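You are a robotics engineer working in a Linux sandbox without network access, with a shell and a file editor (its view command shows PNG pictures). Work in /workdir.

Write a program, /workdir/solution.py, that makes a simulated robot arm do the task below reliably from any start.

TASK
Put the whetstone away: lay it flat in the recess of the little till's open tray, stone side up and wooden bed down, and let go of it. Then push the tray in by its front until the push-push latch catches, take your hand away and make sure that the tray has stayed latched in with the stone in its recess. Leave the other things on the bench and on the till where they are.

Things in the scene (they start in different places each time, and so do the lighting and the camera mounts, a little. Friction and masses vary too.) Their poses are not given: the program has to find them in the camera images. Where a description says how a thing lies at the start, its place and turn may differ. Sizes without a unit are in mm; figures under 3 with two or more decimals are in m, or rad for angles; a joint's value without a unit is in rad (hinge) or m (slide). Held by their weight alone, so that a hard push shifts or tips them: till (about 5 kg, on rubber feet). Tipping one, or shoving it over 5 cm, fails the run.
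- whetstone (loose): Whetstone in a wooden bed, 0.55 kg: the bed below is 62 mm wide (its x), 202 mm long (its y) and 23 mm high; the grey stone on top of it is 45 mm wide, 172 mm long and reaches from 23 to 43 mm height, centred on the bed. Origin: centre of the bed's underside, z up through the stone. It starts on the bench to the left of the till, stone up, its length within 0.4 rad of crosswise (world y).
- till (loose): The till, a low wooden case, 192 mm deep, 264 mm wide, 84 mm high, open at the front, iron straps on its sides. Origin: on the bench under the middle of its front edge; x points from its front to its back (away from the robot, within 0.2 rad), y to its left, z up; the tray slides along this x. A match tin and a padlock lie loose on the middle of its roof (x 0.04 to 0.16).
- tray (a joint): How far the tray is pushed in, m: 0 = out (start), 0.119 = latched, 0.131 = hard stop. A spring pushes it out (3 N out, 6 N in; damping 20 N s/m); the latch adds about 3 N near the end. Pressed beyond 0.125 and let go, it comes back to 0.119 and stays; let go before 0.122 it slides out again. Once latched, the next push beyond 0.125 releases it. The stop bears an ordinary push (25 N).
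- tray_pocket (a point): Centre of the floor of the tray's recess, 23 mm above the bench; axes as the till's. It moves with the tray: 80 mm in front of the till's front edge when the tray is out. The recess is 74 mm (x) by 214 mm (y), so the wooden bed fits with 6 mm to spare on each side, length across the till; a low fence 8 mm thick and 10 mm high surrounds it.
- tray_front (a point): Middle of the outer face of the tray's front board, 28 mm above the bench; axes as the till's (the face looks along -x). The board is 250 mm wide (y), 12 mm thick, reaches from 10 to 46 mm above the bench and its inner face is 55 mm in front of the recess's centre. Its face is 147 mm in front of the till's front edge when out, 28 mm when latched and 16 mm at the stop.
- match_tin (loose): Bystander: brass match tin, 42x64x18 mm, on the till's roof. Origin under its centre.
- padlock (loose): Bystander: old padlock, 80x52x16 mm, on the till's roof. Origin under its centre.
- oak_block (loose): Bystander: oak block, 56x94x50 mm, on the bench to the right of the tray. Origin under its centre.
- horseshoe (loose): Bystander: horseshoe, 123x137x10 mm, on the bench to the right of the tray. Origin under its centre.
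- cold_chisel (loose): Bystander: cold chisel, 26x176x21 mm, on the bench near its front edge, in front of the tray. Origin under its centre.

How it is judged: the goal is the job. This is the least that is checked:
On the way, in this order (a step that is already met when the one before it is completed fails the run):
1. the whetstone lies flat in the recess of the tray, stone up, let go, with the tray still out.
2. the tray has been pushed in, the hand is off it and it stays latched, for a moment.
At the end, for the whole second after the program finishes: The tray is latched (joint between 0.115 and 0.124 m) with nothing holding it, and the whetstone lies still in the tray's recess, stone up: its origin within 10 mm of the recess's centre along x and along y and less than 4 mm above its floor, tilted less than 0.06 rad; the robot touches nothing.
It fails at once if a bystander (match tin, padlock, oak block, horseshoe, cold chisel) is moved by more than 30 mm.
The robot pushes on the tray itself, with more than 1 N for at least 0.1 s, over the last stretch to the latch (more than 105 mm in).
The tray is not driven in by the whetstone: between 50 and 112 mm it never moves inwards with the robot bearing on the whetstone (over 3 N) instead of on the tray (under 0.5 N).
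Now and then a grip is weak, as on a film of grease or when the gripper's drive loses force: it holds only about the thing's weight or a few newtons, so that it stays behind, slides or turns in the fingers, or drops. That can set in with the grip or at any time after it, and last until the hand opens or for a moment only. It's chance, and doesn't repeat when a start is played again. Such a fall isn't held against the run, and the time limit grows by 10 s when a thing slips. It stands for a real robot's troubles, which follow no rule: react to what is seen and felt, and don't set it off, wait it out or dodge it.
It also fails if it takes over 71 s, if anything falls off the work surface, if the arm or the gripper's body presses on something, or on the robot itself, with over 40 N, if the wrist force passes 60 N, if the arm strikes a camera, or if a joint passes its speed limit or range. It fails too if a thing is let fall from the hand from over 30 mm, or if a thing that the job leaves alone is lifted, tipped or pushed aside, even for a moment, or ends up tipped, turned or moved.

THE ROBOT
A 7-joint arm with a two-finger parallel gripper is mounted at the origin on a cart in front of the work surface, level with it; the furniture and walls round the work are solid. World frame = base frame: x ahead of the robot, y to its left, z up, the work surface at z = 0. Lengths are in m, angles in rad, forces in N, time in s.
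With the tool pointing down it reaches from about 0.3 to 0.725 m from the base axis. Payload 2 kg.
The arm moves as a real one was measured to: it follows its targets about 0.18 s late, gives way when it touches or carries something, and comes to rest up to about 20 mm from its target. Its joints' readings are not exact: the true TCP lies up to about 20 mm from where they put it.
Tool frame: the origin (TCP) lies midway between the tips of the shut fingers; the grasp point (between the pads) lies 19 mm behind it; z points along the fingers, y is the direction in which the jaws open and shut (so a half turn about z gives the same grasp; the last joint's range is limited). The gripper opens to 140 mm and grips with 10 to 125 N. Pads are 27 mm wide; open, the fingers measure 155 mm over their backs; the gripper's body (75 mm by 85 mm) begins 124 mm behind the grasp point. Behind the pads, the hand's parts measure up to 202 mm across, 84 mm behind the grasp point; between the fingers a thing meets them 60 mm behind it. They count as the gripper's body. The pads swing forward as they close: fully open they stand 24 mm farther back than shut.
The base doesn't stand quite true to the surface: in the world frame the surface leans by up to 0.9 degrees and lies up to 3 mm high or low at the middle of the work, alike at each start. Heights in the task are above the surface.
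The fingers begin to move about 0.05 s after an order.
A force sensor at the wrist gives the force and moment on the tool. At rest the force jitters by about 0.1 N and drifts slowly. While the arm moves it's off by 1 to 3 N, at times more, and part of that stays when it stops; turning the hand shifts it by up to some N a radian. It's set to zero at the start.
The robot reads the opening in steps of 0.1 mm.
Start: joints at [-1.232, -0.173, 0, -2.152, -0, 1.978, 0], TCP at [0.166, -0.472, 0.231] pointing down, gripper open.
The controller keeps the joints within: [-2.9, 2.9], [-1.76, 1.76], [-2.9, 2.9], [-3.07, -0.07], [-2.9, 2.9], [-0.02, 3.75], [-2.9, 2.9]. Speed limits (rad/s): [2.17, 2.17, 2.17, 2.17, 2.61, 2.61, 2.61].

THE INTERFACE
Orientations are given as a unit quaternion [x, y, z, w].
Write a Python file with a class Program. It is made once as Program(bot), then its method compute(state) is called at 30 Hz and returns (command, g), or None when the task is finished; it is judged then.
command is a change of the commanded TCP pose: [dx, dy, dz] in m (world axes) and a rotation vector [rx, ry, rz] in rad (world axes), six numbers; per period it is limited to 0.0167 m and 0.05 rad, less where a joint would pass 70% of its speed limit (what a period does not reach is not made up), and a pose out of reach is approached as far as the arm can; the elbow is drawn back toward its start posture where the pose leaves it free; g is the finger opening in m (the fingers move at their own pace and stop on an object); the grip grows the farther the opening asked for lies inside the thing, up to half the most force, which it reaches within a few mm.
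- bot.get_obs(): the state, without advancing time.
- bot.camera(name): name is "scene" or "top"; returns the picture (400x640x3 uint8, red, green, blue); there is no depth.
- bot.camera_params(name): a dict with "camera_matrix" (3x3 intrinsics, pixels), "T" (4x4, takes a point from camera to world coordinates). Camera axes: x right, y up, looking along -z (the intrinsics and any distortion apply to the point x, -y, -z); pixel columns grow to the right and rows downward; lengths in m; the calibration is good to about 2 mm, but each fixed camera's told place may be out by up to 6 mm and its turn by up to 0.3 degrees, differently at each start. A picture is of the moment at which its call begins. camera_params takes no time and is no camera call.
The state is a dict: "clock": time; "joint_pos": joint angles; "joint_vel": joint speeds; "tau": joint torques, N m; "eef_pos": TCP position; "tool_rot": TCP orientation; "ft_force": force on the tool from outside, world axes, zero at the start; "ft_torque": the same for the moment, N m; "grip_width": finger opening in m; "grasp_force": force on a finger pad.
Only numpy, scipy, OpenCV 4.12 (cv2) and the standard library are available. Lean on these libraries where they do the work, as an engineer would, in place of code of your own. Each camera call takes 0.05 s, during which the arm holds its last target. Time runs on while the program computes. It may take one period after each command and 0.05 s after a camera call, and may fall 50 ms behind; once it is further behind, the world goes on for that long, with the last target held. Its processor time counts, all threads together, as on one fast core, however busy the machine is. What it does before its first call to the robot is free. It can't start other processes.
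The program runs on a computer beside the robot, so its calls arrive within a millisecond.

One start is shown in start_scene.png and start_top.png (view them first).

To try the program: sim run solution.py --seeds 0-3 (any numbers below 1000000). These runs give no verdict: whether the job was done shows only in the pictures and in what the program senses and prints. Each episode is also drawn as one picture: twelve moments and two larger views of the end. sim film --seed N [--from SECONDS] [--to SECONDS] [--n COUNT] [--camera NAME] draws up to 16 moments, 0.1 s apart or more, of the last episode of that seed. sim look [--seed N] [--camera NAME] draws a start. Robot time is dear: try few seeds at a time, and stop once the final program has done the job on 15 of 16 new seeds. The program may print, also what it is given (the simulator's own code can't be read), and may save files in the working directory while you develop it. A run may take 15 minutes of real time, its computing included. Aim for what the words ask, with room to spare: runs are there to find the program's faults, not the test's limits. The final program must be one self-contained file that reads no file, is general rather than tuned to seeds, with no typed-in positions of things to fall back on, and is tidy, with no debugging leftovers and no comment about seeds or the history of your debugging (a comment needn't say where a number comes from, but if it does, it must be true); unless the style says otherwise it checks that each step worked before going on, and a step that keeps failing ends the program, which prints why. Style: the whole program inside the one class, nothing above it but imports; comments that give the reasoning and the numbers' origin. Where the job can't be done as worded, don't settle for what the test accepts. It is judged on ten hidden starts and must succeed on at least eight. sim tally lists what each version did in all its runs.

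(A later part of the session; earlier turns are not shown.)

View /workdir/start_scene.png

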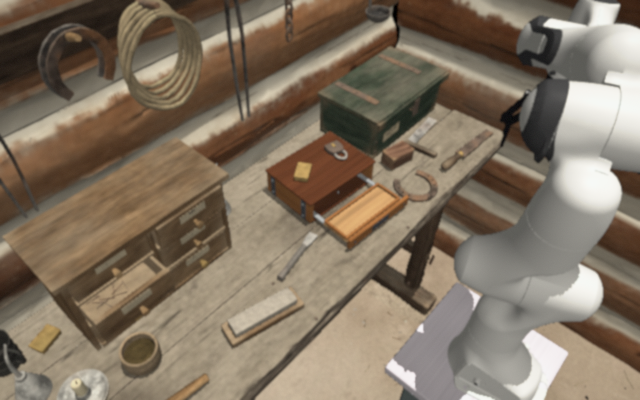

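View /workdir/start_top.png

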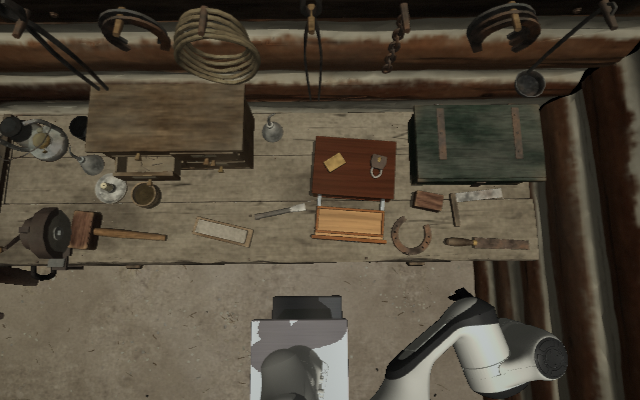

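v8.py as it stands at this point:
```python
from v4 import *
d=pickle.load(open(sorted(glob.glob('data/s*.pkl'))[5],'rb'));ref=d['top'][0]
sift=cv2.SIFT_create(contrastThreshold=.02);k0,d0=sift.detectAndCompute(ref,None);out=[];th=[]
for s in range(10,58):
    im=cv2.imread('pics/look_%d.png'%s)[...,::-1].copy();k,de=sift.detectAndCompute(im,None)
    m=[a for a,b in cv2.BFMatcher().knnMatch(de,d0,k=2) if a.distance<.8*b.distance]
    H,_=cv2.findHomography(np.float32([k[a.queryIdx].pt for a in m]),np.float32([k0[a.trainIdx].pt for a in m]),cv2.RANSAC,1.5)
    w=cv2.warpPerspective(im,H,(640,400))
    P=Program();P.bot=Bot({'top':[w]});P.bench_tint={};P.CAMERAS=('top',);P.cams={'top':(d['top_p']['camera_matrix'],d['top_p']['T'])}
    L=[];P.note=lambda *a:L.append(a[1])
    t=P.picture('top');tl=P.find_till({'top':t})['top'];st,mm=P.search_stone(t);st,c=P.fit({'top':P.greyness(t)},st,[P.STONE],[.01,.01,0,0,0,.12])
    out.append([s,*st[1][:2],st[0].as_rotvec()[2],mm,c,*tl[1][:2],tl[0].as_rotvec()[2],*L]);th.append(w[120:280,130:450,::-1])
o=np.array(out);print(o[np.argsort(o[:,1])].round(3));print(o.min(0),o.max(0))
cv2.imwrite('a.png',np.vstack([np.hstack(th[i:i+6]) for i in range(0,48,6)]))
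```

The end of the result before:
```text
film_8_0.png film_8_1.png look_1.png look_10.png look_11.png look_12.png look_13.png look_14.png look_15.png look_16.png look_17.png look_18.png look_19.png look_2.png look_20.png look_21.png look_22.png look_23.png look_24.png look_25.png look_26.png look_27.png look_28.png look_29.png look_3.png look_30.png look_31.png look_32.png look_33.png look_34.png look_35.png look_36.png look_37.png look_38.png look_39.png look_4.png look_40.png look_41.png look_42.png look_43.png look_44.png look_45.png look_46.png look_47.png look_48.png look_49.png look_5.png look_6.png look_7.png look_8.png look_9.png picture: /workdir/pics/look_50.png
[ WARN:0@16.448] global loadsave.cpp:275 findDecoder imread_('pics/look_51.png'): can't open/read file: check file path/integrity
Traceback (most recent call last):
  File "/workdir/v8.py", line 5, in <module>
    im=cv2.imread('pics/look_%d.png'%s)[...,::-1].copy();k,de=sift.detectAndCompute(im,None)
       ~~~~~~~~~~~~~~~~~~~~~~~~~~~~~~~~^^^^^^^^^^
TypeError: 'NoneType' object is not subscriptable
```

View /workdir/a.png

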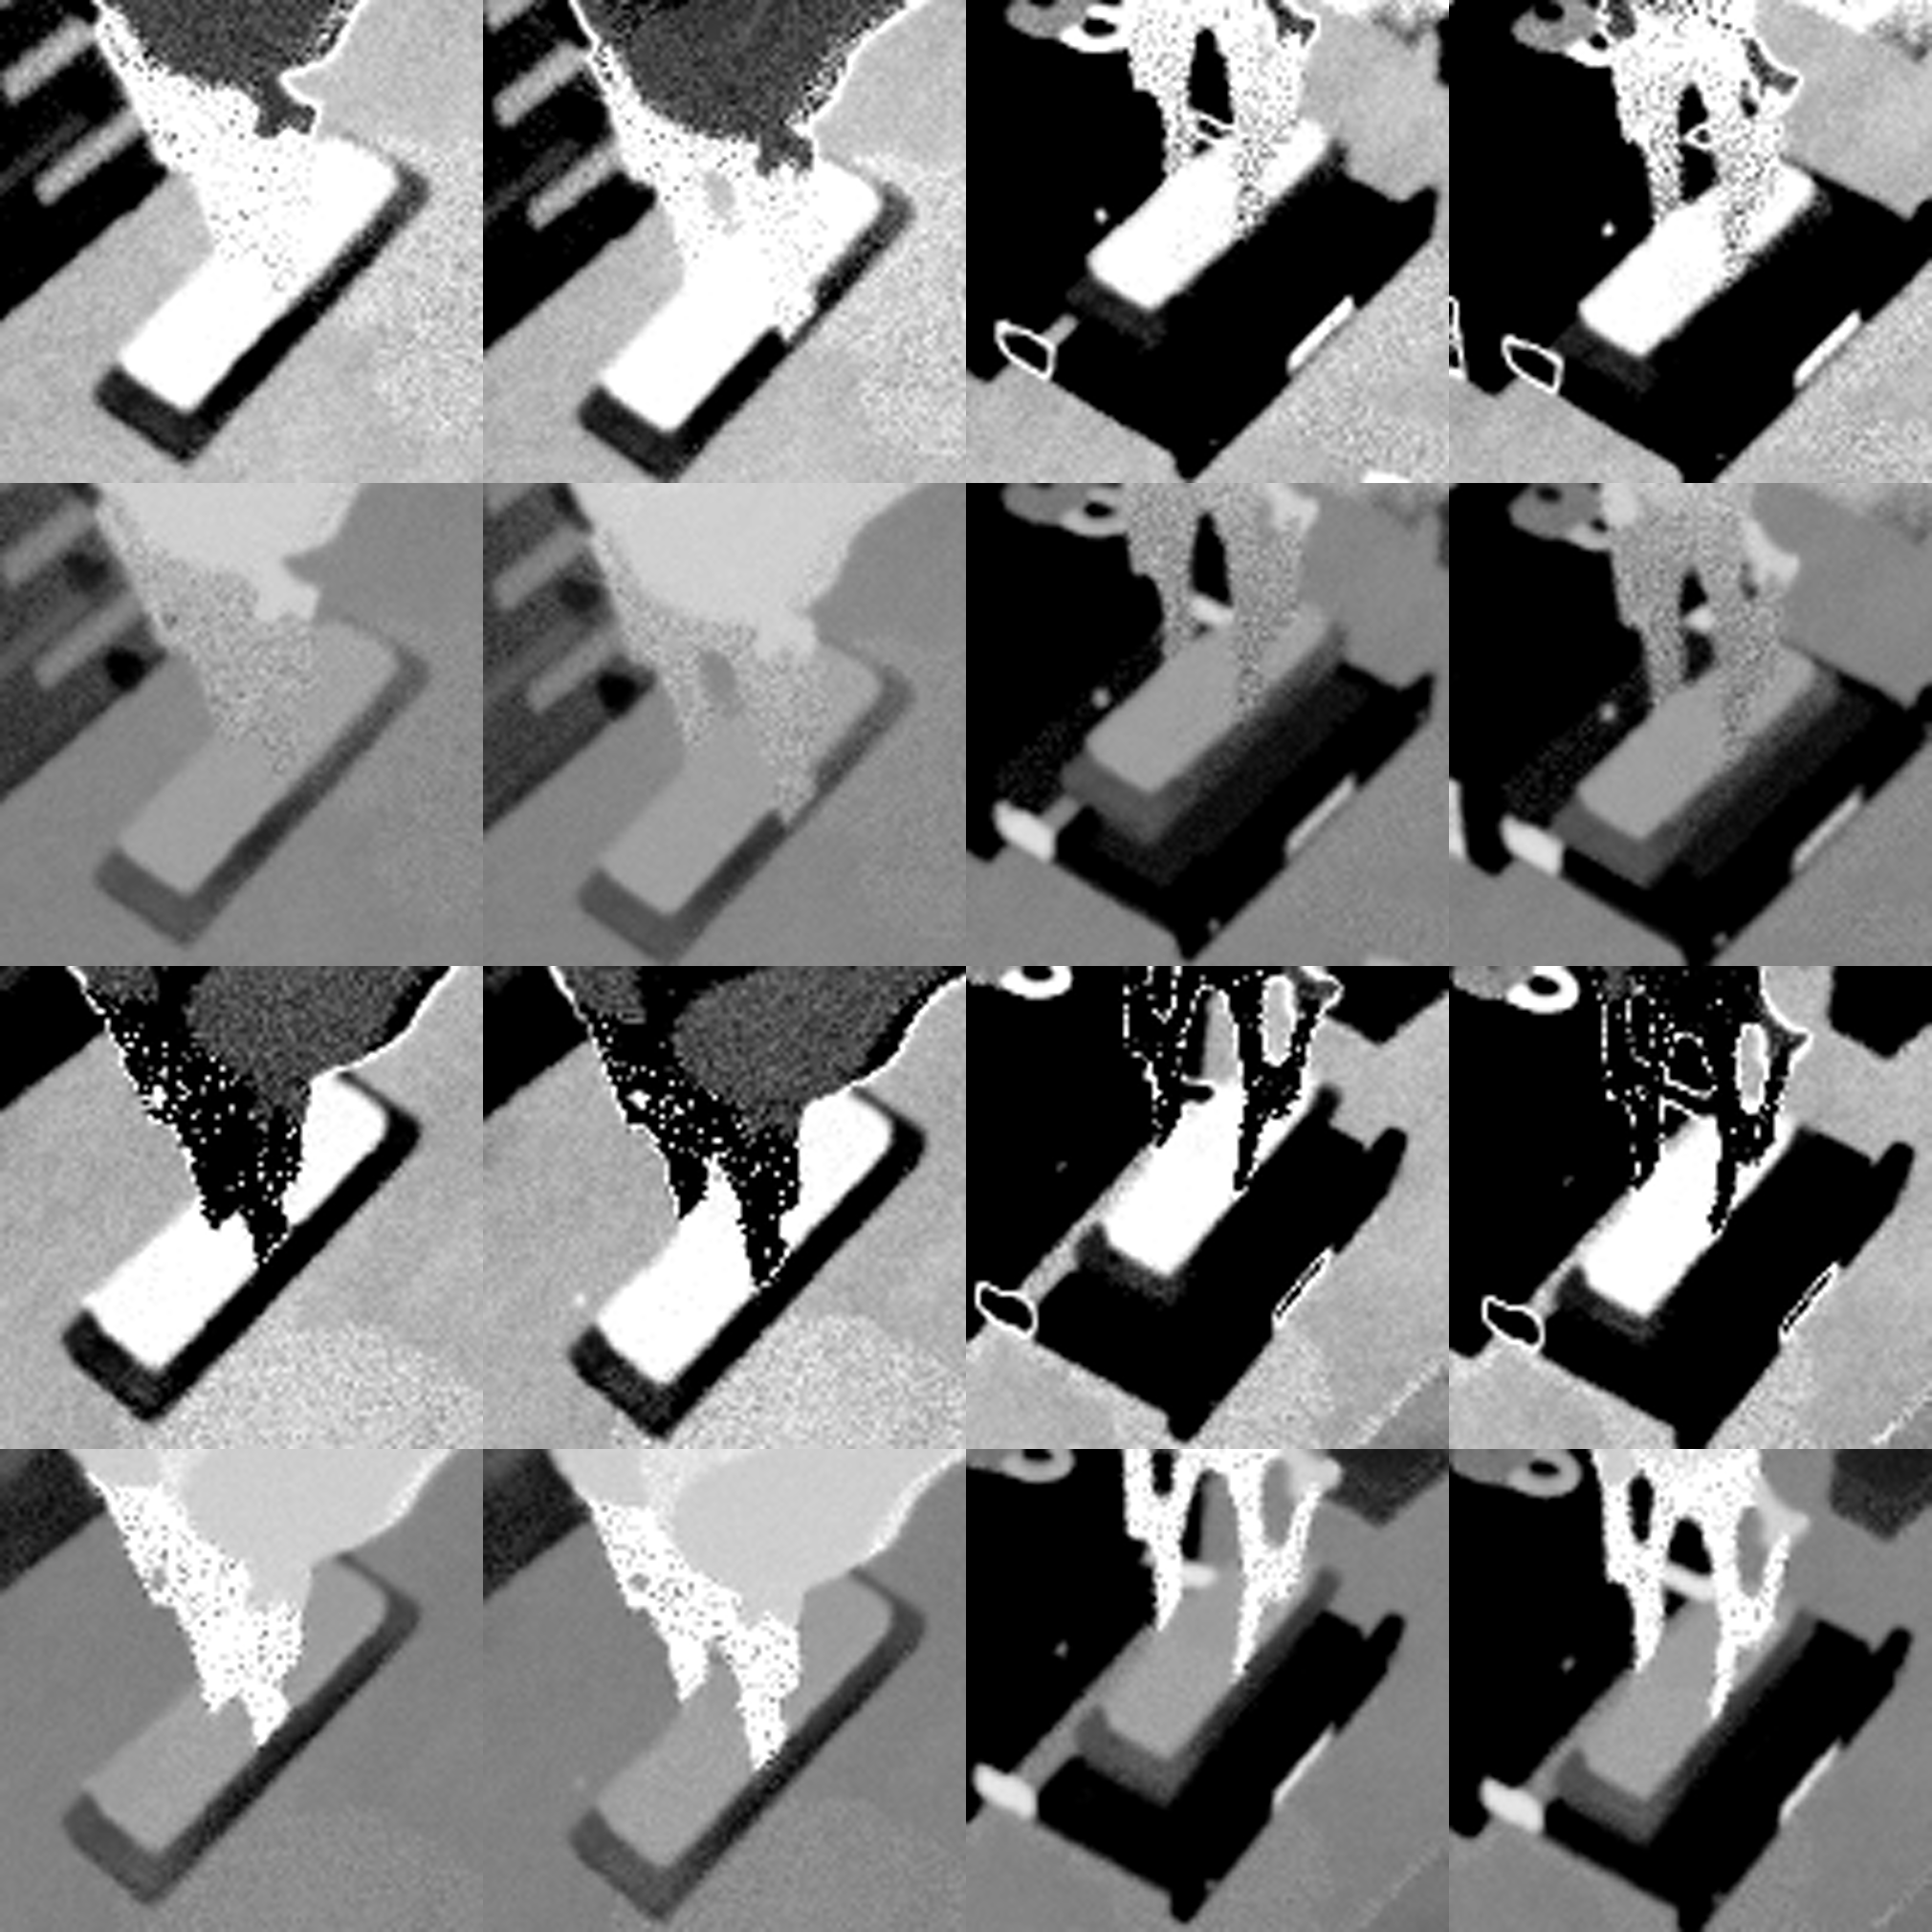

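```bash
cd /workdir; sed -i 's/range(10,58)/range(2,50)/' v8.py; python3 v8.py
```

View /workdir/a.png

```text
[[34.     0.384  0.237  0.061  0.489  0.771  0.607 -0.212  0.064  0.563  0.695  0.236]
 [38.     0.405  0.221  0.181  0.656  0.776  0.657 -0.155  0.037  0.557  0.739  0.306]
 [31.     0.418  0.289  0.334  0.695  0.734  0.655 -0.132  0.109  0.566  0.799  0.276]
 [25.     0.421  0.207 -0.362  0.728  0.854  0.649 -0.124  0.018  0.569  0.781  0.274]
 [32.     0.424  0.207 -0.384  0.754  0.833  0.573 -0.192 -0.165  0.559  0.736  0.231]
 [37.     0.427  0.313 -0.578  0.734  0.813  0.586 -0.126  0.067  0.585  0.787  0.201]
 [ 9.     0.429  0.286 -0.36   0.706  0.833  0.632 -0.167 -0.046  0.576  0.742  0.151]
 [ 8.     0.441  0.34  -0.648  0.715  0.789  0.656 -0.168  0.104  0.56   0.779  0.3  ]
 [30.     0.444  0.311  0.353  0.609  0.661  0.584 -0.174  0.045  0.564  0.737  0.306]
 [24.     0.444  0.305 -0.132  0.673  0.803  0.533 -0.199 -0.067  0.596  0.774  0.384]
 [22.     0.445  0.162  0.28   0.625  0.703  0.583 -0.116  0.025  0.561  0.767  0.195]
 [47.     0.447  0.217  0.472  0.638  0.69   0.602 -0.087 -0.102  0.564  0.729  0.239]
 [40.     0.447  0.224  0.082  0.643  0.768  0.584 -0.117  0.065  0.58   0.777  0.24 ]
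 [21.     0.452  0.332  0.147  0.704  0.706  0.581 -0.139 -0.172  0.576  0.794  0.205]
 [14.     0.455  0.249  0.692  0.65   0.683  0.562 -0.14   0.072  0.541  0.679  0.395]
 [26.     0.455  0.279  0.438  0.658  0.657  0.63  -0.179  0.05   0.576  0.692  0.293]
 [29.     0.455  0.316 -0.124  0.661  0.782  0.516 -0.19   0.072  0.588  0.811  0.265]
 [10.     0.456  0.291 -0.608  0.67   0.8    0.592 -0.075 -0.152  0.573  0.792  0.222]
 [33.     0.462  0.247  0.466  0.585  0.674  0.533 -0.175  0.112  0.571  0.697  0.181]
 [46.     0.462  0.176 -0.623  0.635  0.808  0.643 -0.223  0.025  0.572  0.716  0.19 ]
 [12.     0.467  0.292  0.462  0.526  0.631  0.542 -0.154  0.005  0.568  0.656  0.2  ]
 [11.     0.468  0.179 -0.518  0.624  0.808  0.615 -0.169  0.111  0.566  0.789  0.229]
 [39.     0.469  0.287 -0.802  0.634  0.78   0.582 -0.152  0.142  0.578  0.784  0.264]
 [ 7.     0.473  0.283  0.138  0.655  0.682  0.57  -0.176 -0.166  0.527  0.704  0.331]
 [15.     0.473  0.327 -0.419  0.654  0.832  0.647 -0.194 -0.142  0.575  0.775  0.213]
 [ 5.     0.473  0.214 -0.234  0.623  0.797  0.621 -0.174 -0.09   0.585  0.732  0.171]
 [43.     0.476  0.215  0.125  0.726  0.746  0.592 -0.173 -0.103  0.563  0.812  0.323]
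 [35.     0.477  0.306 -0.652  0.712  0.833  0.622 -0.168  0.128  0.582  0.712  0.334]
 [41.     0.479  0.292  0.138  0.669  0.686  0.561 -0.172  0.043  0.569  0.787  0.218]
 [44.     0.495  0.146 -0.913  0.665  0.834  0.623 -0.078 -0.18   0.562  0.79   0.216]
 [36.     0.498  0.239 -0.208  0.712  0.798  0.558 -0.122  0.169  0.57   0.721  0.237]
 [48.     0.505  0.311  0.342  0.64   0.684  0.63  -0.197  0.074  0.583  0.766  0.27 ]
 [13.     0.51   0.233 -0.143  0.65   0.749  0.573 -0.076 -0.155  0.581  0.672  0.199]
 [ 6.     0.511  0.261  0.006  0.696  0.689  0.593 -0.183  0.122  0.563  0.798  0.236]
 [28.     0.52   0.293 -0.334  0.645  0.769  0.559 -0.218 -0.039  0.567  0.745  0.332]
 [17.     0.521  0.235  0.423  0.637  0.636  0.601 -0.161  0.093  0.567  0.716  0.173]
 [18.     0.526  0.284 -0.409  0.671  0.793  0.646 -0.194  0.072  0.58   0.784  0.201]
 [23.     0.527  0.295 -0.192  0.697  0.743  0.648 -0.132 -0.007  0.579  0.751  0.276]
 [27.     0.536  0.338 -0.02   0.578  0.683  0.617 -0.103  0.159  0.586  0.726  0.192]
 [49.     0.536  0.254  0.051  0.66   0.642  0.653 -0.098 -0.063  0.581  0.795  0.26 ]
 [ 2.     0.537  0.203 -0.046  0.653  0.686  0.653 -0.144 -0.135  0.586  0.747  0.178]
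 [45.     0.545  0.229 -0.108  0.651  0.725  0.568 -0.139  0.171  0.563  0.754  0.253]
 [ 3.     0.545  0.233 -0.199  0.656  0.743  0.587 -0.139  0.135  0.582  0.804  0.204]
 [ 4.     0.546  0.156 -0.451  0.755  0.796  0.611 -0.189 -0.121  0.576  0.795  0.261]
 [42.     0.55   0.244 -0.332  0.66   0.801  0.628 -0.081 -0.115  0.568  0.759  0.252]
 [16.     0.55   0.167 -0.317  0.655  0.78   0.572 -0.221 -0.006  0.578  0.754  0.321]
 [19.     0.557  0.242 -0.415  0.638  0.801  0.584 -0.182 -0.065  0.583  0.77   0.229]
 [20.     0.56   0.143 -0.2    0.695  0.699  0.588 -0.14  -0.172  0.552  0.794  0.252]]
[ 2.      0.3837  0.1433 -0.9135  0.4887  0.6313  0.5161 -0.2233 -0.18    0.5266  0.6558  0.1513] [49.      0.5596  0.3403  0.6923  0.7549  0.8543  0.6573 -0.0753  0.1706  0.5959  0.812   0.3948]
```

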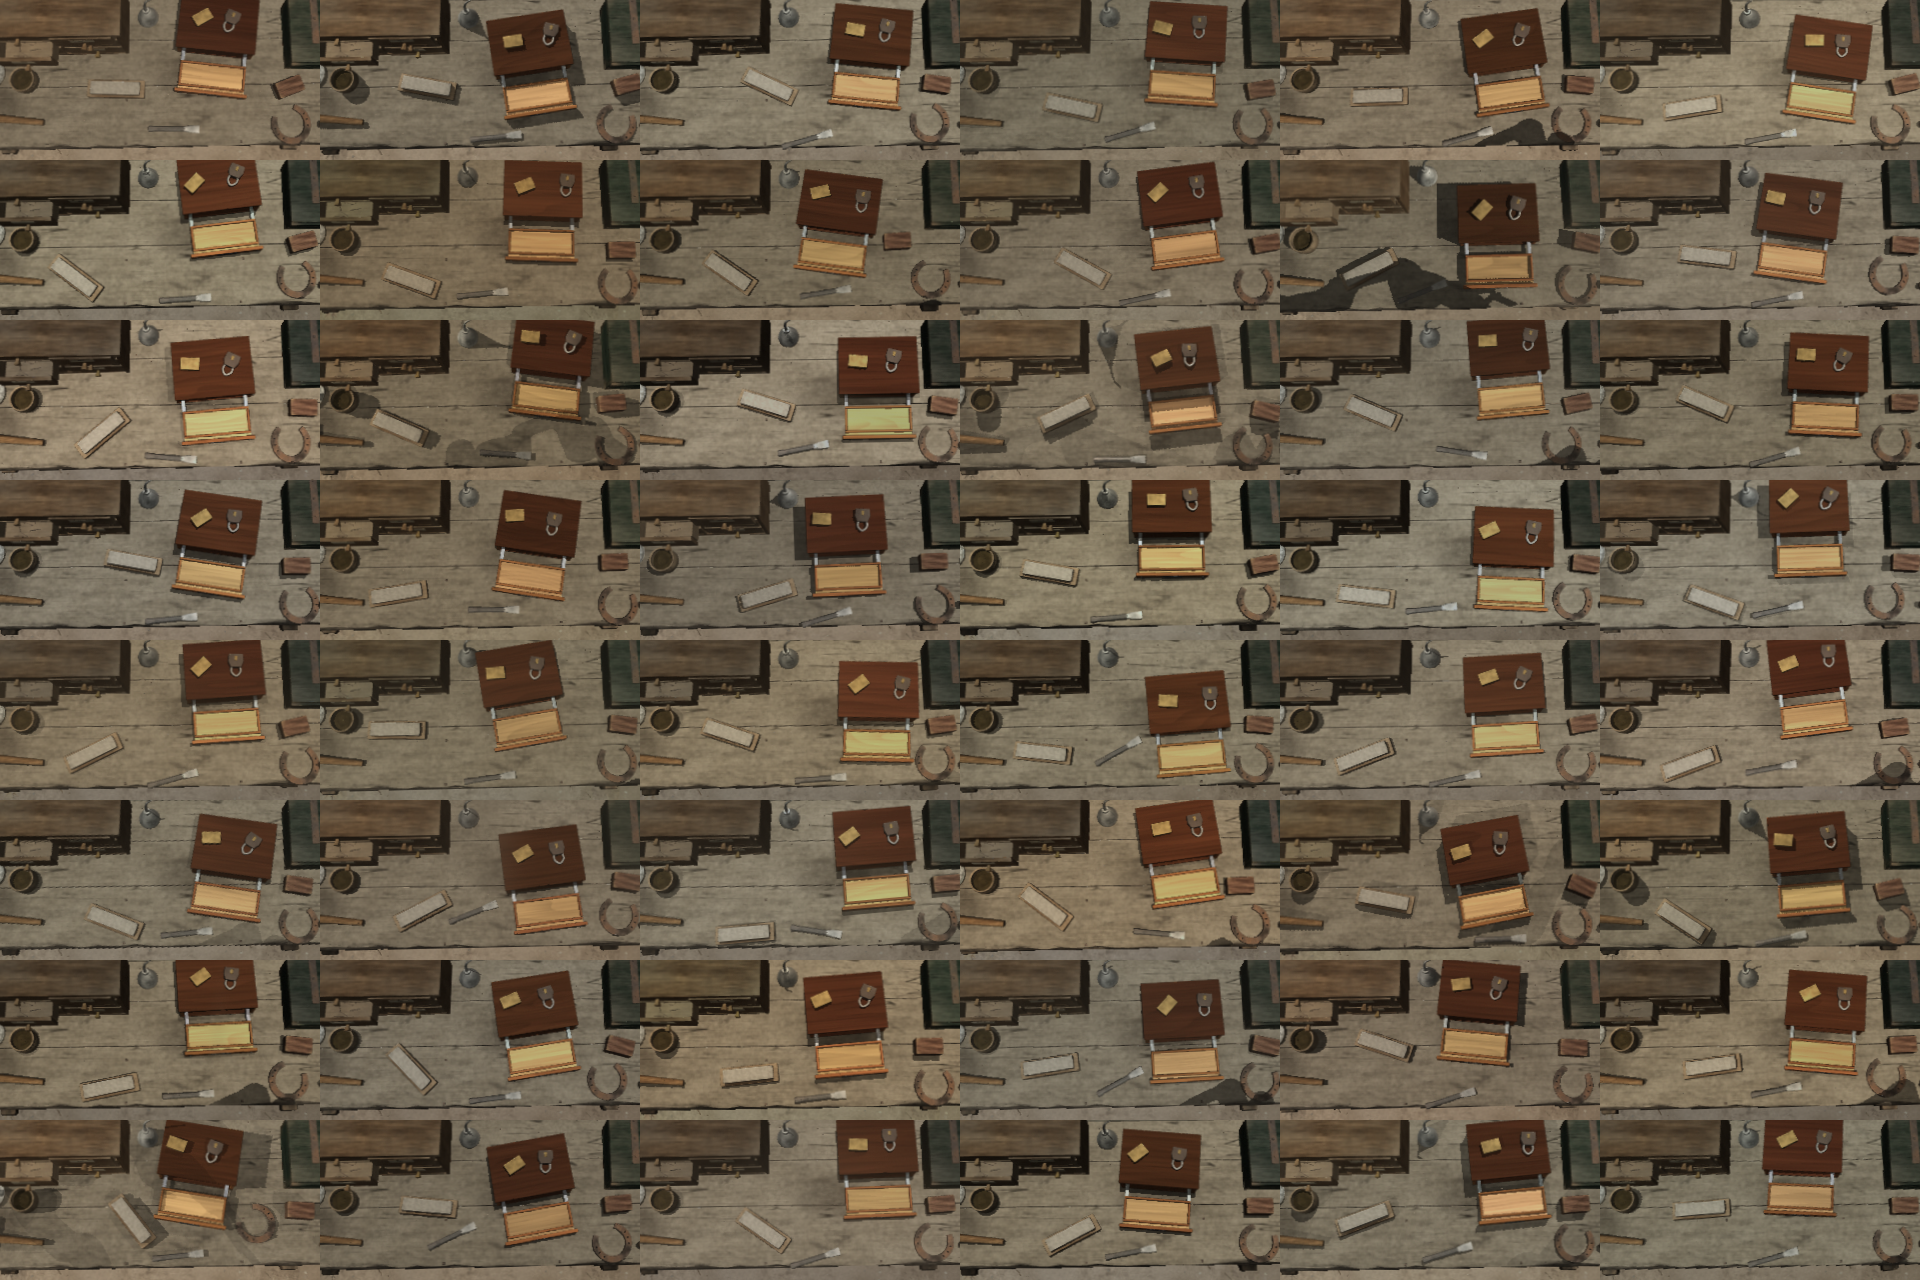

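```bash
cd /workdir; cat > solution.py <<'E'
import itertools
from collections import deque

import cv2
import numpy as np
from scipy.optimize import differential_evolution
from scipy.spatial.transform import Rotation


class Program:
    """Lays the whetstone in the till's tray and pushes the tray in until it latches.

    The recess leaves 6 mm a side, while the arm's readings are out by up to 20 mm and each camera
    by some 10 mm. So heights are found by touch, and the last sideways correction comes from
    seeing stone and recess through one and the same camera, whose error then cancels.

    The job is a generator that yields one command per period. A pose is (Rotation, position).
    A step that goes wrong raises RuntimeError with the reason.
    """

    # Boxes are (low corner, high corner) in their owner's frame, tray out, from the task's sizes.
    STONE = ((-.0225, -.086, .023), (.0225, .086, .043))
    CASE = ((0, -.132, 0), (.192, .132, .084))
    FENCE = ((-.125, -.115, .023), (-.035, .115, .033))
    BOARD = ((-.147, -.125, .010), (-.135, .125, .046))
    POCKET = np.array([-.080, 0, .023])
    FENCE_HEIGHT = .010
    LATCHED, STOP = .119, .131

    # Room the hand must keep out of, as (from x on, y low, y high): the front of the built-in
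    # chest of drawers, its column of knobs and its open drawer, triangulated from the two cameras.
    KEEP_OUT = np.array([(.655, .15, .80), (.625, .25, .28), (.600, .37, .80)])

    CAMERAS = ("top", "scene")
    CELL = .004                     # search grid, about one pixel of the top camera
    RATE = 30
    UP = np.array([0., 0., 1.])
    ACROSS = Rotation.from_euler("xz", [np.pi, -np.pi / 2])     # tool down, jaws along x

    def __init__(self, bot):
        self.bot = bot
        params = {name: bot.camera_params(name) for name in self.CAMERAS}
        self.cams = {name: (np.array(p["camera_matrix"]), np.array(p["T"])) for name, p in params.items()}
        self.bench_tint = {}
        self.forces = deque(maxlen=5)
        self.opening = .140
        self.steps = self.job()

    def compute(self, state):
        self.state = state
        self.pos = np.array(state["eef_pos"])
        self.rot = Rotation.from_quat(state["tool_rot"])
        self.forces.append(np.array(state["ft_force"]))
        self.force = np.mean(self.forces, axis=0)
        try:
            command = next(self.steps, None)
        except RuntimeError as why:
            self.say(f"giving up: {why}")
            return None
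        return None if command is None else (command, self.opening)

    def say(self, text):
        print(f"{self.state['clock']:5.1f} s  {text}")

    # ---------------------------------------------------------------------------- the job

    def job(self):
        self.anchor()
        stone = self.survey()
        for _ in range(4):
            try:
                yield from self.pick(stone)
                yield from self.carry()
                yield from self.seat()
            except RuntimeError as why:
                self.say(why)
                yield from self.set_down()
            yield from self.let_go()
            yield from self.stand_clear()
            stone = self.locate_stone()
            if self.in_recess(stone):
                break
        else:
            raise RuntimeError("the whetstone is not in the recess after four tries")
        for _ in range(3):
            yield from self.push_tray(stone)
            travel = yield from self.watch_tray()
            if travel > self.LATCHED - .010:
                self.say("done: the tray has stayed latched")
                return
        raise RuntimeError("the tray did not latch in three pushes")

    def pick(self, stone):
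        """Grip the grey stone across its width, fingertips just above the bed, and lift it."""
        turn, place = stone
        normal = turn.apply(self.UP)
        roll, lean = self.hand_tilt(stone)
        self.lean = Rotation.from_euler("x", lean)
        rot = turn * Rotation.from_euler("y", roll) * self.lean * self.ACROSS
        top = yield from self.touch_stone(stone, rot)
        yield from self.move(top + .005 * normal, soft=normal)
        yield from self.settle(.003)
        self.opening = .095         # 25 mm to spare on each side, for the arm's and camera's errors
        yield from self.wait(.3)
        yield from self.move(top - .017 * normal, speed=.05)
        yield from self.settle(.0015)
        self.unloaded = self.force
        yield from self.fingers(.030)
        if not .038 < self.state["grip_width"] < .050:
            raise RuntimeError(f"the fingers closed to {self.state['grip_width'] * 1000:.0f} mm, not on the stone")

        # The pads have squared the stone up to the hand; from here on its origin moves with the tool.
        self.held = (self.lean * self.ACROSS).inv().apply([0, 0, -.026])
        self.misread = top - place - .043 * normal
        self.anchor()
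        # Carried low, so that a drop does not tumble it: 10 mm above the front board, the tallest
        # thing on the way, or 22 mm above where it lay if that was on the tray.
        self.carry_height = max(.056, place[2] + .022)
        yield from self.move(self.goal_pos + (self.carry_height - place[2]) * self.UP, speed=.10)
        yield from self.settle(.005)
        self.check_hold()

    def hand_tilt(self, stone):
        """Least roll (about the stone's length) and lean (about the jaws) that clears the chest."""
        turn, place = stone
        # The far finger's linkage at the opening used, as (out from the tool axis, up from the tips).
        links = np.array([(out, side, up) for side in (-.018, .018)
                          for out, up in ((.065, .06), (.085, .10), (.078, .18))])

        def cost(angles):
            tilt = turn * Rotation.from_euler("xy", angles[::-1])
            x, y, _ = (tilt.apply(links) + place).T[:, :, None]
            front, low, high = self.KEEP_OUT.T
            room = np.max([front - x, low - y, y - high], axis=0).min()
            return 30 * max(.015 - room, 0) + 2 * abs(angles[0]) + abs(angles[1])

        return min(itertools.product(np.linspace(0, -.15, 6), np.linspace(0, .3, 7)), key=cost)

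    def touch_stone(self, stone, rot):
        """The arm's reading with the fingertips on the middle of the stone's top."""
        turn, place = stone
        normal = turn.apply(self.UP)
        top = place + .043 * normal
        self.opening = .025         # wide enough that one tip or the other lands on the stone
        yield from self.move(top + .10 * self.UP, rot)
        yield from self.move(top + .030 * normal, speed=.15)
        yield from self.settle(.004)
        yield from self.feel(-normal, .065)
        return self.pos.copy()

    def carry(self):
        """Bring the stone over the tray from the side, passing in front of the case."""
        turn = self.till[0]
        here = self.in_till(self.stone_by_arm()[1])
        if here[1] > .15:
            # Square it up first where half its length (101 mm) stays clear of the case's side.
            yield from self.bring([-.090, .26, self.carry_height], turn)
            self.see_held_stone()
        yield from self.bring([self.POCKET[0], 0, self.carry_height], turn)

    def bring(self, local, turn, speed=.22, tolerance=.004):
        """Move the held stone's origin to a point of the till's frame."""
        rot = turn * self.lean * self.ACROSS
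        yield from self.move(self.on_till(local) + self.misread - rot.apply(self.held), rot, speed, self.check_hold)
        yield from self.settle(tolerance, self.check_hold)

    def seat(self):
        """Lower the stone into the recess.

        The arm hides the tray from the top camera, and the scene camera alone cannot tell higher
        from farther. So the bed is first rested on the rear fence: that fixes its height, the
        picture then gives the rest, and a 10 mm deeper contact proves that it has gone in.
        """
        rim = self.POCKET[2] + self.FENCE_HEIGHT
        self.see_held_stone()
        yield from self.bring([self.POCKET[0] + .015, 0, rim + .015], self.till[0], speed=.08)
        yield from self.feel(-self.UP, .040)
        self.misread[2] += self.stone_by_arm()[1][2] - rim
        yield from self.wait(.2, soft=self.UP)
        twist = self.see_held_stone()
        for _ in range(2):
            self.anchor()
            yield from self.move(self.pos + .007 * self.UP)
            yield from self.settle(.003)
            yield from self.bring([self.POCKET[0], 0, rim + .006], self.till[0] * twist.inv(), .05, .0012)
            twist = self.see_held_stone()
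            yield from self.bring([self.POCKET[0], 0, rim + .006], self.till[0] * twist.inv(), .05, .0012)
            yield from self.feel(-self.UP, .035, speed=.015)
            depth = rim - self.stone_by_arm()[1][2]
            self.say(f"the bed rests {depth * 1000:.1f} mm below the fence's top")
            if depth > .6 * self.FENCE_HEIGHT:
                yield from self.wait(.2, soft=self.UP)
                return
        raise RuntimeError("the bed keeps landing on the fence")

    def stone_by_arm(self):
        """Where the arm's readings put the held stone."""
        return self.rot * (self.lean * self.ACROSS).inv(), self.pos + self.rot.apply(self.held) - self.misread

    def see_held_stone(self):
        """Correct the arm's idea of the held stone sideways; returns the stone's extra turn about z."""
        turn, place = self.stone_by_arm()
        flat = Rotation.from_euler("z", turn.as_euler("xyz")[2])
        # The hand covers the middle and much of the far half; the end nearer the camera is free.
        (seen_turn, seen), contrast = self.fit({"scene": self.greyness(self.picture("scene"))}, (flat, place),
                                               [self.STONE], [.03, .03, 0, 0, 0, .2], keep=lambda p: p[:, 1] > -.005)
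        twist = seen_turn * flat.inv()
        self.say(f"DEV held {(seen - place) * 1000} twist {twist.as_rotvec()[2]:.3f} c {contrast:.2f} mis {self.misread * 1000}")
        # The pads hold the stone's heading, so a large apparent turn means that one end has dipped.
        if contrast < .3 or twist.magnitude() > .05:
            raise RuntimeError("the whetstone has turned in the fingers")
        self.misread -= seen - place
        return twist

    def check_hold(self):
        """The stone must be between the pads, hang with its weight (about 5 N) and meet nothing."""
        load = self.force - self.unloaded
        if self.state["grip_width"] < .036:
            raise RuntimeError("the whetstone has slipped out of the fingers")
        if load[2] > -2 or np.hypot(*load[:2]) > 5:
            raise RuntimeError("the whetstone no longer hangs freely")

    def set_down(self):
        """If the stone is still in the hand, lower it until it is borne, so that it cannot fall."""
        self.anchor()
        yield from self.wait(.3, soft=self.UP)
        if self.state["grasp_force"] < 1 or self.state["grip_width"] < .036:
            return
        for _ in range(4 * self.RATE):
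            borne = self.force[2] - self.unloaded[2]
            if borne > 3 or self.state["grip_width"] < .036:
                break
            yield self.step(self.goal_pos - .025 / self.RATE * self.UP, self.goal_rot, self.UP)

    def let_go(self):
        """Open a little, which keeps the fingers off the till, and rise straight up."""
        yield from self.fingers(max(.070, self.opening))
        self.anchor()
        yield from self.move(self.pos + .09 * self.UP, speed=.15, check=lambda: None)

    def stand_clear(self):
        """Swing out to the right of the bench's middle, where the arm blocks neither camera."""
        yield from self.move(np.array([.30, -.36, .20]), self.ACROSS)
        yield from self.wait(.2)

    def push_tray(self, stone):
        """Push the front board with the side of the shut fingers up to the hard stop, and back off."""
        turn = self.till[0]
        inward = turn.apply([1, 0, 0])
        # Jaws crosswise: the hand is then only 27 mm thick where it comes close to the case.
        rot = turn * Rotation.from_euler("z", np.pi / 2) * self.ACROSS
        top = yield from self.touch_stone(stone, rot)
        rise = (top[2] - self.POCKET[2] - .043) * self.UP
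        # Tips 31 mm up: 15 mm of overlap with the board, 10 mm above the chisel should it lie here.
        # They start 50 mm short of the board: half a pad, the arm's and camera's errors, and room.
        start = self.on_till([self.BOARD[0][0] - .050, 0, .031]) + rise
        yield from self.move(top + .025 * self.UP, soft=self.UP)
        self.opening = 0.
        yield from self.move(start + .055 * self.UP)
        yield from self.move(start, speed=.12)
        yield from self.settle(.003)

        # Spring, latch and damping come to about 10 N and the stop bears 25 N; 17 N lies between.
        free = self.force
        for _ in range(10 * self.RATE):
            gone = (self.pos - start) @ inward
            if (free - self.force) @ inward > 17 or gone > .050 + self.STOP + .030:
                break
            speed = .060 if gone < .130 else .030
            yield self.step(self.goal_pos + speed / self.RATE * inward, rot, inward)
        self.say(f"pushed {gone * 1000:.0f} mm, {(free - self.force) @ inward:.0f} N")
        yield from self.wait(.2, soft=inward)
        # All the way back, so that a tray which has not latched cannot strike the fingers.
        yield from self.move(start + .075 * inward, speed=.12, check=lambda: None, soft=inward)
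        yield from self.move(start + .10 * self.UP, speed=.20)

    def watch_tray(self):
        """How far in the tray stays once an unlatched one would have had time to slide out."""
        yield from self.stand_clear()
        yield from self.wait(.5)
        red = {name: self.redness(self.picture(name)) for name in self.CAMERAS}
        guess = self.till[0], self.on_till([self.STOP / 2, 0, 0])
        (_, place), contrast = self.fit(red, guess, [self.BOARD], [self.STOP / 2 + .01, .005, 0, 0, 0, 0],
                                        keep=lambda p: p[:, 0] < -.14)
        travel = self.in_till(place)[0]
        self.say(f"the tray is {travel * 1000:.0f} mm in DEV {contrast:.2f}")
        if contrast < .2:
            raise RuntimeError("the tray's front cannot be made out")
        return travel

    def on_till(self, local):
        return self.till[0].apply(local) + self.till[1]

    def in_till(self, point):
        return self.till[0].inv().apply(point - self.till[1])

    # ---------------------------------------------------------------------------- moving

    def anchor(self):
        """Take the present pose as the goal."""
        self.goal_pos, self.goal_rot = self.pos, self.rot
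        self.trail = deque([(self.pos, self.rot)] * 7)      # the arm's lag, in periods
        self.error = np.zeros(6)

    def step(self, pos, rot, soft=None):
        """One period's command: the goal's advance plus a PI correction of the arm's friction and sag.

        Along the direction `soft` there is no correction, so that contact does not wind it up.
        """
        due_pos, due_rot = self.trail.popleft()
        self.trail.append((pos, rot))
        error = np.r_[due_pos - self.pos, (due_rot * self.rot.inv()).as_rotvec()]
        correction = .10 * error + .7 * (error - self.error)
        if soft is not None:
            correction[:3] -= soft * (soft @ correction[:3])
        advance = np.r_[pos - self.goal_pos, (rot * self.goal_rot.inv()).as_rotvec()]
        self.goal_pos, self.goal_rot, self.error = pos, rot, error
        return advance + correction

    def check_free(self):
        """Well above the stone's weight plus the sensor's error, well below what does harm."""
        if np.linalg.norm(self.force) > 16:
            raise RuntimeError("the hand has run into something")

    def move(self, pos, rot=None, speed=.38, check=None, soft=None):
        """Straight move with a smooth start and stop; `speed` is the peak, turning peaks at 1.1 rad/s."""
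        from_pos, from_rot = self.goal_pos, self.goal_rot
        swing = np.zeros(3) if rot is None else (rot * from_rot.inv()).as_rotvec()
        seconds = max(.3, 1.5 * np.linalg.norm(pos - from_pos) / speed, 1.5 * np.linalg.norm(swing) / 1.1)
        for u in np.linspace(0, 1, int(seconds * self.RATE) + 1)[1:]:
            (check or self.check_free)()
            share = u * u * (3 - 2 * u)
            yield self.step(from_pos + share * (pos - from_pos), Rotation.from_rotvec(share * swing) * from_rot, soft)

    def wait(self, seconds, soft=None):
        for _ in range(round(seconds * self.RATE)):
            yield self.step(self.goal_pos, self.goal_rot, soft)

    def settle(self, tolerance, check=None):
        """Hold the goal until the readings stay at it, for at most 1.5 s."""
        near = 0
        for _ in range(int(1.5 * self.RATE)):
            (check or self.check_free)()
            # A turn counts by how far it moves the stone's ends, 0.1 m out.
            off = max(np.linalg.norm(self.goal_pos - self.pos), .1 * (self.goal_rot * self.rot.inv()).magnitude())
            near = near + 1 if off < tolerance else 0
            if near == 4:
                return
            yield self.step(self.goal_pos, self.goal_rot)

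    def feel(self, direction, reach, speed=.022):
        """Creep along until something pushes back with 3 N."""
        free = self.force
        for _ in range(int(reach / speed * self.RATE)):
            if min((free - force) @ direction for force in list(self.forces)[-2:]) > 3:
                return
            yield self.step(self.goal_pos + speed / self.RATE * direction, self.goal_rot, direction)
        raise RuntimeError("no contact where one was expected")

    def fingers(self, opening):
        """Open or close at 0.09 m/s, slowly enough not to knock the stone; the arm is left to give."""
        for self.opening in np.linspace(self.opening, opening, 2 + int(abs(opening - self.opening) / .003)):
            yield np.zeros(6)
        for _ in range(7):
            yield np.zeros(6)

    # ---------------------------------------------------------------------------- seeing

    def survey(self):
        """Find the till, make the two cameras agree on it, and return the whetstone's pose."""
        tints = {name: self.picture(name) for name in self.CAMERAS}
        top = tints["top"]
        rough, match = self.search([
            (top < -.3, .084, lambda yaw: self.footprint(yaw, self.CASE)),
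            (top < -.1, .033, lambda yaw: self.footprint(yaw, self.FENCE, self.BOARD)),
            (top > -.1, .033, lambda yaw: self.footprint(yaw, self.FENCE, grow=.02) - self.footprint(yaw, self.FENCE)),
        ], np.linspace(-.28, .28, 9))
        if match < .3:
            raise RuntimeError("the till with its open tray is not to be seen")
        self.till = self.fit_till("top", top, rough)
        turn, place = self.fit_till("scene", tints["scene"], self.till)
        shift = np.eye(4)
        shift[:3, :3] = (self.till[0] * turn.inv()).as_matrix()
        shift[:3, 3] = self.till[1] - shift[:3, :3] @ place
        self.cams["scene"] = self.cams["scene"][0], shift @ self.cams["scene"][1]
        stone, _ = self.fit({"top": self.greyness(top)}, self.search_stone(top), [self.STONE], [.01, .01, 0, 0, 0, .12])
        self.say(f"till at {self.till[1][:2].round(3)}, whetstone at {stone[1][:2].round(3)}")
        return stone

    def fit_till(self, name, tint, rough):
        """The till's pose in one camera: the mean of a fit to its outside and one to the recess."""
        outer, _ = self.fit({name: self.redness(tint)}, rough, [self.CASE, self.FENCE, self.BOARD],
                            [.025, .025, 0, 0, 0, .08])
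        outer, _ = self.fit({name: self.redness(tint)}, outer, [self.FENCE, self.BOARD], [.005, .005, 0, 0, 0, .025])
        # The pale floor, less the strips that the fence hides from this camera.
        eye = outer[0].inv().apply(self.cams[name][1][:3, 3] - outer[1]) - self.POCKET
        half = np.array([.037, .107, 0])
        hidden = self.FENCE_HEIGHT / eye[2] * np.array([1, 1, 0])
        floor = (self.POCKET - half + hidden * np.maximum(-half - eye, 0),
                 self.POCKET + half - hidden * np.maximum(eye - half, 0))
        inner, _ = self.fit({name: tint}, outer, [floor], [.005, .005, 0, 0, 0, .025])
        return Rotation.concatenate([outer[0], inner[0]]).mean(), (outer[1] + inner[1]) / 2

    def search_stone(self, tint):
        """Rough pose of the grey oblong with a rim of wood round it."""
        pose, match = self.search([
            ((tint > .035) & (tint < .14), .043, lambda yaw: self.footprint(yaw, self.STONE)),
            (tint < -.05, .023, lambda yaw: self.footprint(yaw, self.STONE, grow=.009) - self.footprint(yaw, self.STONE)),
        ], np.arange(-np.pi / 2, np.pi / 2, .1))
        self.say(f"DEV match {match:.2f}")
        if match < .25:
            raise RuntimeError("the whetstone is not to be seen stone side up")
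        return pose

    def locate_stone(self):
        """The whetstone's full pose from both cameras: it may lie askew, partly on the tray."""
        tints = {name: self.picture(name) for name in self.CAMERAS}
        grey = {name: self.greyness(tint) for name, tint in tints.items()}
        turn, place = self.search_stone(tints["top"])
        pose, _ = self.fit(grey, (turn, place + .018 * self.UP), [self.STONE], [.02, .02, .026, .35, 0, .12])
        pose, contrast = self.fit(grey, pose, [self.STONE], [.010, .005, .005, .05, .3, .03])
        self.say(f"DEV located {(self.in_till(pose[1]) - self.POCKET) * 1000} {(self.till[0].inv() * pose[0]).as_euler('xyz')} {contrast:.2f}")
        return pose

    def in_recess(self, stone):
        turn, place = stone
        x, y, z = self.in_till(place) - self.POCKET
        corners = turn.apply(list(itertools.product((-.031, .031), (-.101, .101), (0,))))
        highest = z + corners[:, 2].max()
        self.say(f"whetstone at ({x * 1000:.0f}, {y * 1000:.0f}) mm from the recess's centre, "
                 f"highest corner {highest * 1000:.0f} mm above its floor")
        # 6 mm of play plus the measuring error; a corner on the fence would be 10 mm up.
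        return max(abs(x), abs(y)) < .008 and highest < .0065

    def picture(self, name):
        """A new picture's tint, log(blue / red) less the bench's, which light and shadow leave alone.

        Measured values: stone +0.07, bench 0, the stone's bed -0.14, till and fence -0.55.
        """
        rgb = cv2.log(self.bot.camera(name).astype(np.float32) + 4)
        tint = rgb[..., 2] - rgb[..., 0]
        if name not in self.bench_tint:
            self.bench_tint[name] = float(np.median(self.sample(tint, self.project(name, self.grid(0)[:60]))))
        return tint - self.bench_tint[name]

    @staticmethod
    def greyness(tint):
        """1 on the stone, 0 on its bed and on the bluer steel and arm."""
        return np.interp(tint, [-.14, .07, .14, .22], [0, 1, 1, 0]).astype(np.float32)

    @staticmethod
    def redness(tint):
        """1 on the till's wood, 0 on the bench."""
        return np.clip(tint / -.55, 0, 1)

    def project(self, name, points):
        matrix, mount = self.cams[name]
        local = (points - mount[:3, 3]) @ mount[:3, :3] * [1, -1, -1]
        return local[..., :2] / local[..., 2:] @ matrix[:2, :2].T + matrix[:2, 2]

    @staticmethod
    def sample(image, pixels):
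        return cv2.remap(image, pixels.astype(np.float32), None, cv2.INTER_LINEAR)

    def grid(self, height):
        """Points at one height over the part of the bench that the work can be on."""
        x, y = np.mgrid[.32:.90:self.CELL, -.44:.60:self.CELL]
        return np.dstack([x, y, np.full_like(x, height)])

    def footprint(self, yaw, *boxes, grow=0.):
        """Grid mask of boxes seen from above, turned by yaw about the middle cell."""
        cells = int((max(np.hypot(*np.abs(box).max(0)[:2]) for box in boxes) + .03) / self.CELL)
        x, y = np.mgrid[-cells:cells + 1, -cells:cells + 1] * self.CELL
        u, v = np.cos(yaw) * x + np.sin(yaw) * y, np.cos(yaw) * y - np.sin(yaw) * x
        return np.any([(u > lo[0] - grow) & (u < hi[0] + grow) & (v > lo[1] - grow) & (v < hi[1] + grow)
                       for lo, hi in boxes], axis=0).astype(np.float32)

    def search(self, layers, yaws):
        """Flat pose at which each layer (pixels of a colour, height, mask) best fills its mask in the top view."""
        plans = [self.sample(pixels.astype(np.float32), self.project("top", self.grid(height)))
                 for pixels, height, _ in layers]
        found = []
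        for yaw in yaws:
            masks = [mask(yaw) for _, _, mask in layers]
            match = np.prod([cv2.filter2D(plan, -1, mask / mask.sum(), borderType=cv2.BORDER_CONSTANT)
                             for plan, mask in zip(plans, masks)], axis=0)
            _, best, _, (col, row) = cv2.minMaxLoc(match)
            found.append((best, yaw, row, col))
        best, yaw, row, col = max(found)
        return (Rotation.from_euler("z", yaw), self.grid(0)[row, col]), best

    def outline(self, name, pose, boxes):
        """Points (owner's frame) on the boxes' joint silhouette, and its outward normals in the picture."""
        turn, place = pose
        points, normals = [], []
        covered = np.zeros((400, 640), np.uint8)
        for box in np.array(boxes):
            corners = np.array(list(itertools.product(*box.T)))
            pixels = self.project(name, turn.apply(corners) + place)
            hull = cv2.convexHull(pixels.astype(np.float32), returnPoints=False).ravel()
            cv2.fillConvexPoly(covered, np.round(pixels[hull] * 16).astype(np.int32), 1, shift=4)
            for a, b in zip(hull, np.roll(hull, 1)):
                count = int(np.linalg.norm(pixels[b] - pixels[a]) / 2)
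                normal = (pixels[b] - pixels[a])[::-1] * [1, -1]
                normal *= np.sign(normal @ (pixels[a] - pixels.mean(0))) / np.linalg.norm(normal)
                points += list(np.linspace(corners[a], corners[b], count + 2)[1:-1])
                normals += [normal] * count
        points, normals = np.array(points), np.array(normals)
        beyond = self.project(name, turn.apply(points) + place) + 2.5 * normals
        free = self.sample(covered, beyond[None])[0] == 0
        return points[free], normals[free]

    def fit(self, features, pose, boxes, span, keep=None):
        """Pose at which the feature falls off most across the boxes' silhouette, and that contrast.

        `features` maps cameras to images; `span` bounds the three shifts and three turns from `pose`
        (0 fixes one); `keep` picks the part of the silhouette to use.
        """
        turn, place = pose
        outlines = {name: self.outline(name, pose, boxes) for name in features}
        if keep:
            outlines = {name: (points[keep(points)], normals[keep(points)])
                        for name, (points, normals) in outlines.items()}
        span = np.array(span, float)
        free = span > 0

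        def poses(values):
            change = np.zeros((values.shape[1], 6))
            change[:, free] = values.T
            return turn * Rotation.from_rotvec(change[:, 3:]), place + turn.apply(change[:, :3])

        def cost(values):
            turns, places = poses(values)
            contrasts = []
            for name, (points, normals) in outlines.items():
                pixels = self.project(name, points @ turns.as_matrix().transpose(0, 2, 1) + places[:, None])
                # The wide gap (in pixels) draws the fit in, the narrow one sharpens it.
                contrasts += [(self.sample(features[name], pixels - gap * normals)
                               - self.sample(features[name], pixels + gap * normals)).mean(1) for gap in (.7, 1.8)]
            return -np.mean(contrasts, axis=0)

        result = differential_evolution(cost, np.c_[-span[free], span[free]], popsize=24, maxiter=50, tol=.001,
                                        vectorized=True, updating="deferred", polish=False, rng=0)
        turns, places = poses(result.x[:, None])
        return (turns[0], places[0]), -result.fun
E
cat > devtail.py <<'E'

Base=Program
np.set_printoptions(precision=3,suppress=True,linewidth=200)
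class Spy:
    def __init__(s,bot,P): s.b=bot;s.P=P
    def camera_params(s,n): return s.b.camera_params(n)
    def camera(s,n):
        im=s.b.camera(n);p=s.P.pics
        if p and p[-1][1] is s.P.state: p[-1][2][n]=im
        else: p.append(('%.1f'%s.P.state['clock'],s.P.state,{n:im}))
        return im
class Program(Base):
    def __init__(s,bot):
        s.log=[];s.pics=[];s.cmd=None
        Base.__init__(s,Spy(bot,s));s.cams0=dict(s.cams);s.mem={}
    def fault(s,r): return r
    def compute(s,st):
        r=Base.compute(s,st)
        if s.cmd is None: s.cmd=s.pos.copy()
        if r is None:
            import pickle
            f='logs/r_%03d_%03d.pkl'%(s.till[1][0]*1e3,-s.till[1][1]*1e3)
            pickle.dump((s.log,s.pics,s.cams0),open(f,'wb'));print(f);return None
        g=s.steps;names=[]
        while g is not None and hasattr(g,'gi_code'): names.append(g.gi_code.co_name);g=g.gi_yieldfrom
        s.names=names
        r=s.fault(r)
        s.cmd=s.cmd+r[0][:3]
        s.log.append(dict(st,ref=s.goal_pos,cmd=s.cmd,tag=names[1][:3]+'.'+names[-1][:3],rerr=(s.goal_rot*s.rot.inv()).as_rotvec()))
        return r
    def hand_tilt(s,stone):
        r=Base.hand_tilt(s,stone);s.say('tilt %s yaw %.2f'%(np.array(r),stone[0].as_rotvec()[2]));return r
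E
cat solution.py devtail.py > dev.py; sim run dev.py --seeds 0-1
```

```text
seed 0: ran (10.79 s, 0.23 s of it while the program computed)
  peaks (forces smoothed over 0.04 s; joint_speed as a share of its limit): {'wrist_N': 20.24, 'joint_speed': 0.42}
  printed:
      0.0 s  DEV match 0.62
      0.0 s  till at [ 0.632 -0.126], whetstone at [0.569 0.251]
      0.0 s  tilt [0. 0.] yaw 0.10
      8.0 s  the hand has run into something
      9.5 s  giving up: the hand has run into something
    logs/r_632_126.pkl
seed 1: stopped at 71.00 s: out of time (71.0 s, 0.86 s of it while the program computed)
  peaks (forces smoothed over 0.04 s; joint_speed as a share of its limit): {'wrist_N': 8.82, 'joint_speed': 0.45}
  printed:
      0.0 s  DEV match 0.67
      0.0 s  till at [ 0.553 -0.115], whetstone at [0.504 0.343]
      0.0 s  tilt [0. 0.] yaw 0.08
     14.9 s  DEV held [-11.917  -4.072   0.   ] twist 0.040 c 0.51 mis [-0.74  -0.322  8.2  ]
     16.9 s  DEV held [3.222 6.104 0.   ] twist 0.004 c 0.60 mis [11.177  3.75   8.2  ]
     18.7 s  DEV held [ 1.949 -0.105  0.   ] twist 0.028 c 0.61 mis [ 7.955 -2.354 10.499]
     22.2 s  DEV held [-2.167  0.565  0.   ] twist 0.058 c 0.58 mis [ 6.006 -2.25  10.499]
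     22.2 s  the whetstone has turned in the fingers
     26.8 s  DEV match 0.77
     26.8 s  DEV located [0.202 5.788 0.32 ] [ 0.075 -0.116 -0.004] 0.83
     26.8 s  whetstone at (0, 6) mm from the recess's centre, highest corner 11 mm above its floor
     26.8 s  tilt [0. 0.] yaw 0.12
     39.0 s  DEV held [-8.48   2.304  0.   ] twist 0.135 c 0.57 mis [-0.842 -0.319  4.986]
     39.0 s  the whetstone has turned in the fingers
     44.1 s  DEV match 0.77
     44.1 s  DEV located [-4.2   -0.524  5.863] [ 0.061 -0.06   0.02 ] 0.76
     44.1 s  whetstone at (-4, -1) mm from the recess's centre, highest corner 14 mm above its floor
     44.1 s  tilt [0. 0.] yaw 0.14
     54.7 s  DEV held [-9.146  0.217  0.   ] twist 0.096 c 0.54 mis [-0.476 -0.118  4.019]
     54.7 s  the whetstone has turned in the fingers
     59.8 s  DEV match 0.73
     59.8 s  DEV located [-5.678  2.615  6.182] [ 0.057 -0.066  0.024] 0.73
     59.8 s  whetstone at (-6, 3) mm from the recess's centre, highest corner 14 mm above its floor
     59.8 s  tilt [0. 0.] yaw 0.15
     67.8 s  the fingers closed to 51 mm, not on the stone
seed 0 drawn, picture: /workdir/pics/film_10_0.png
seed 1 drawn, picture: /workdir/pics/film_10_1.png
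2 run
```

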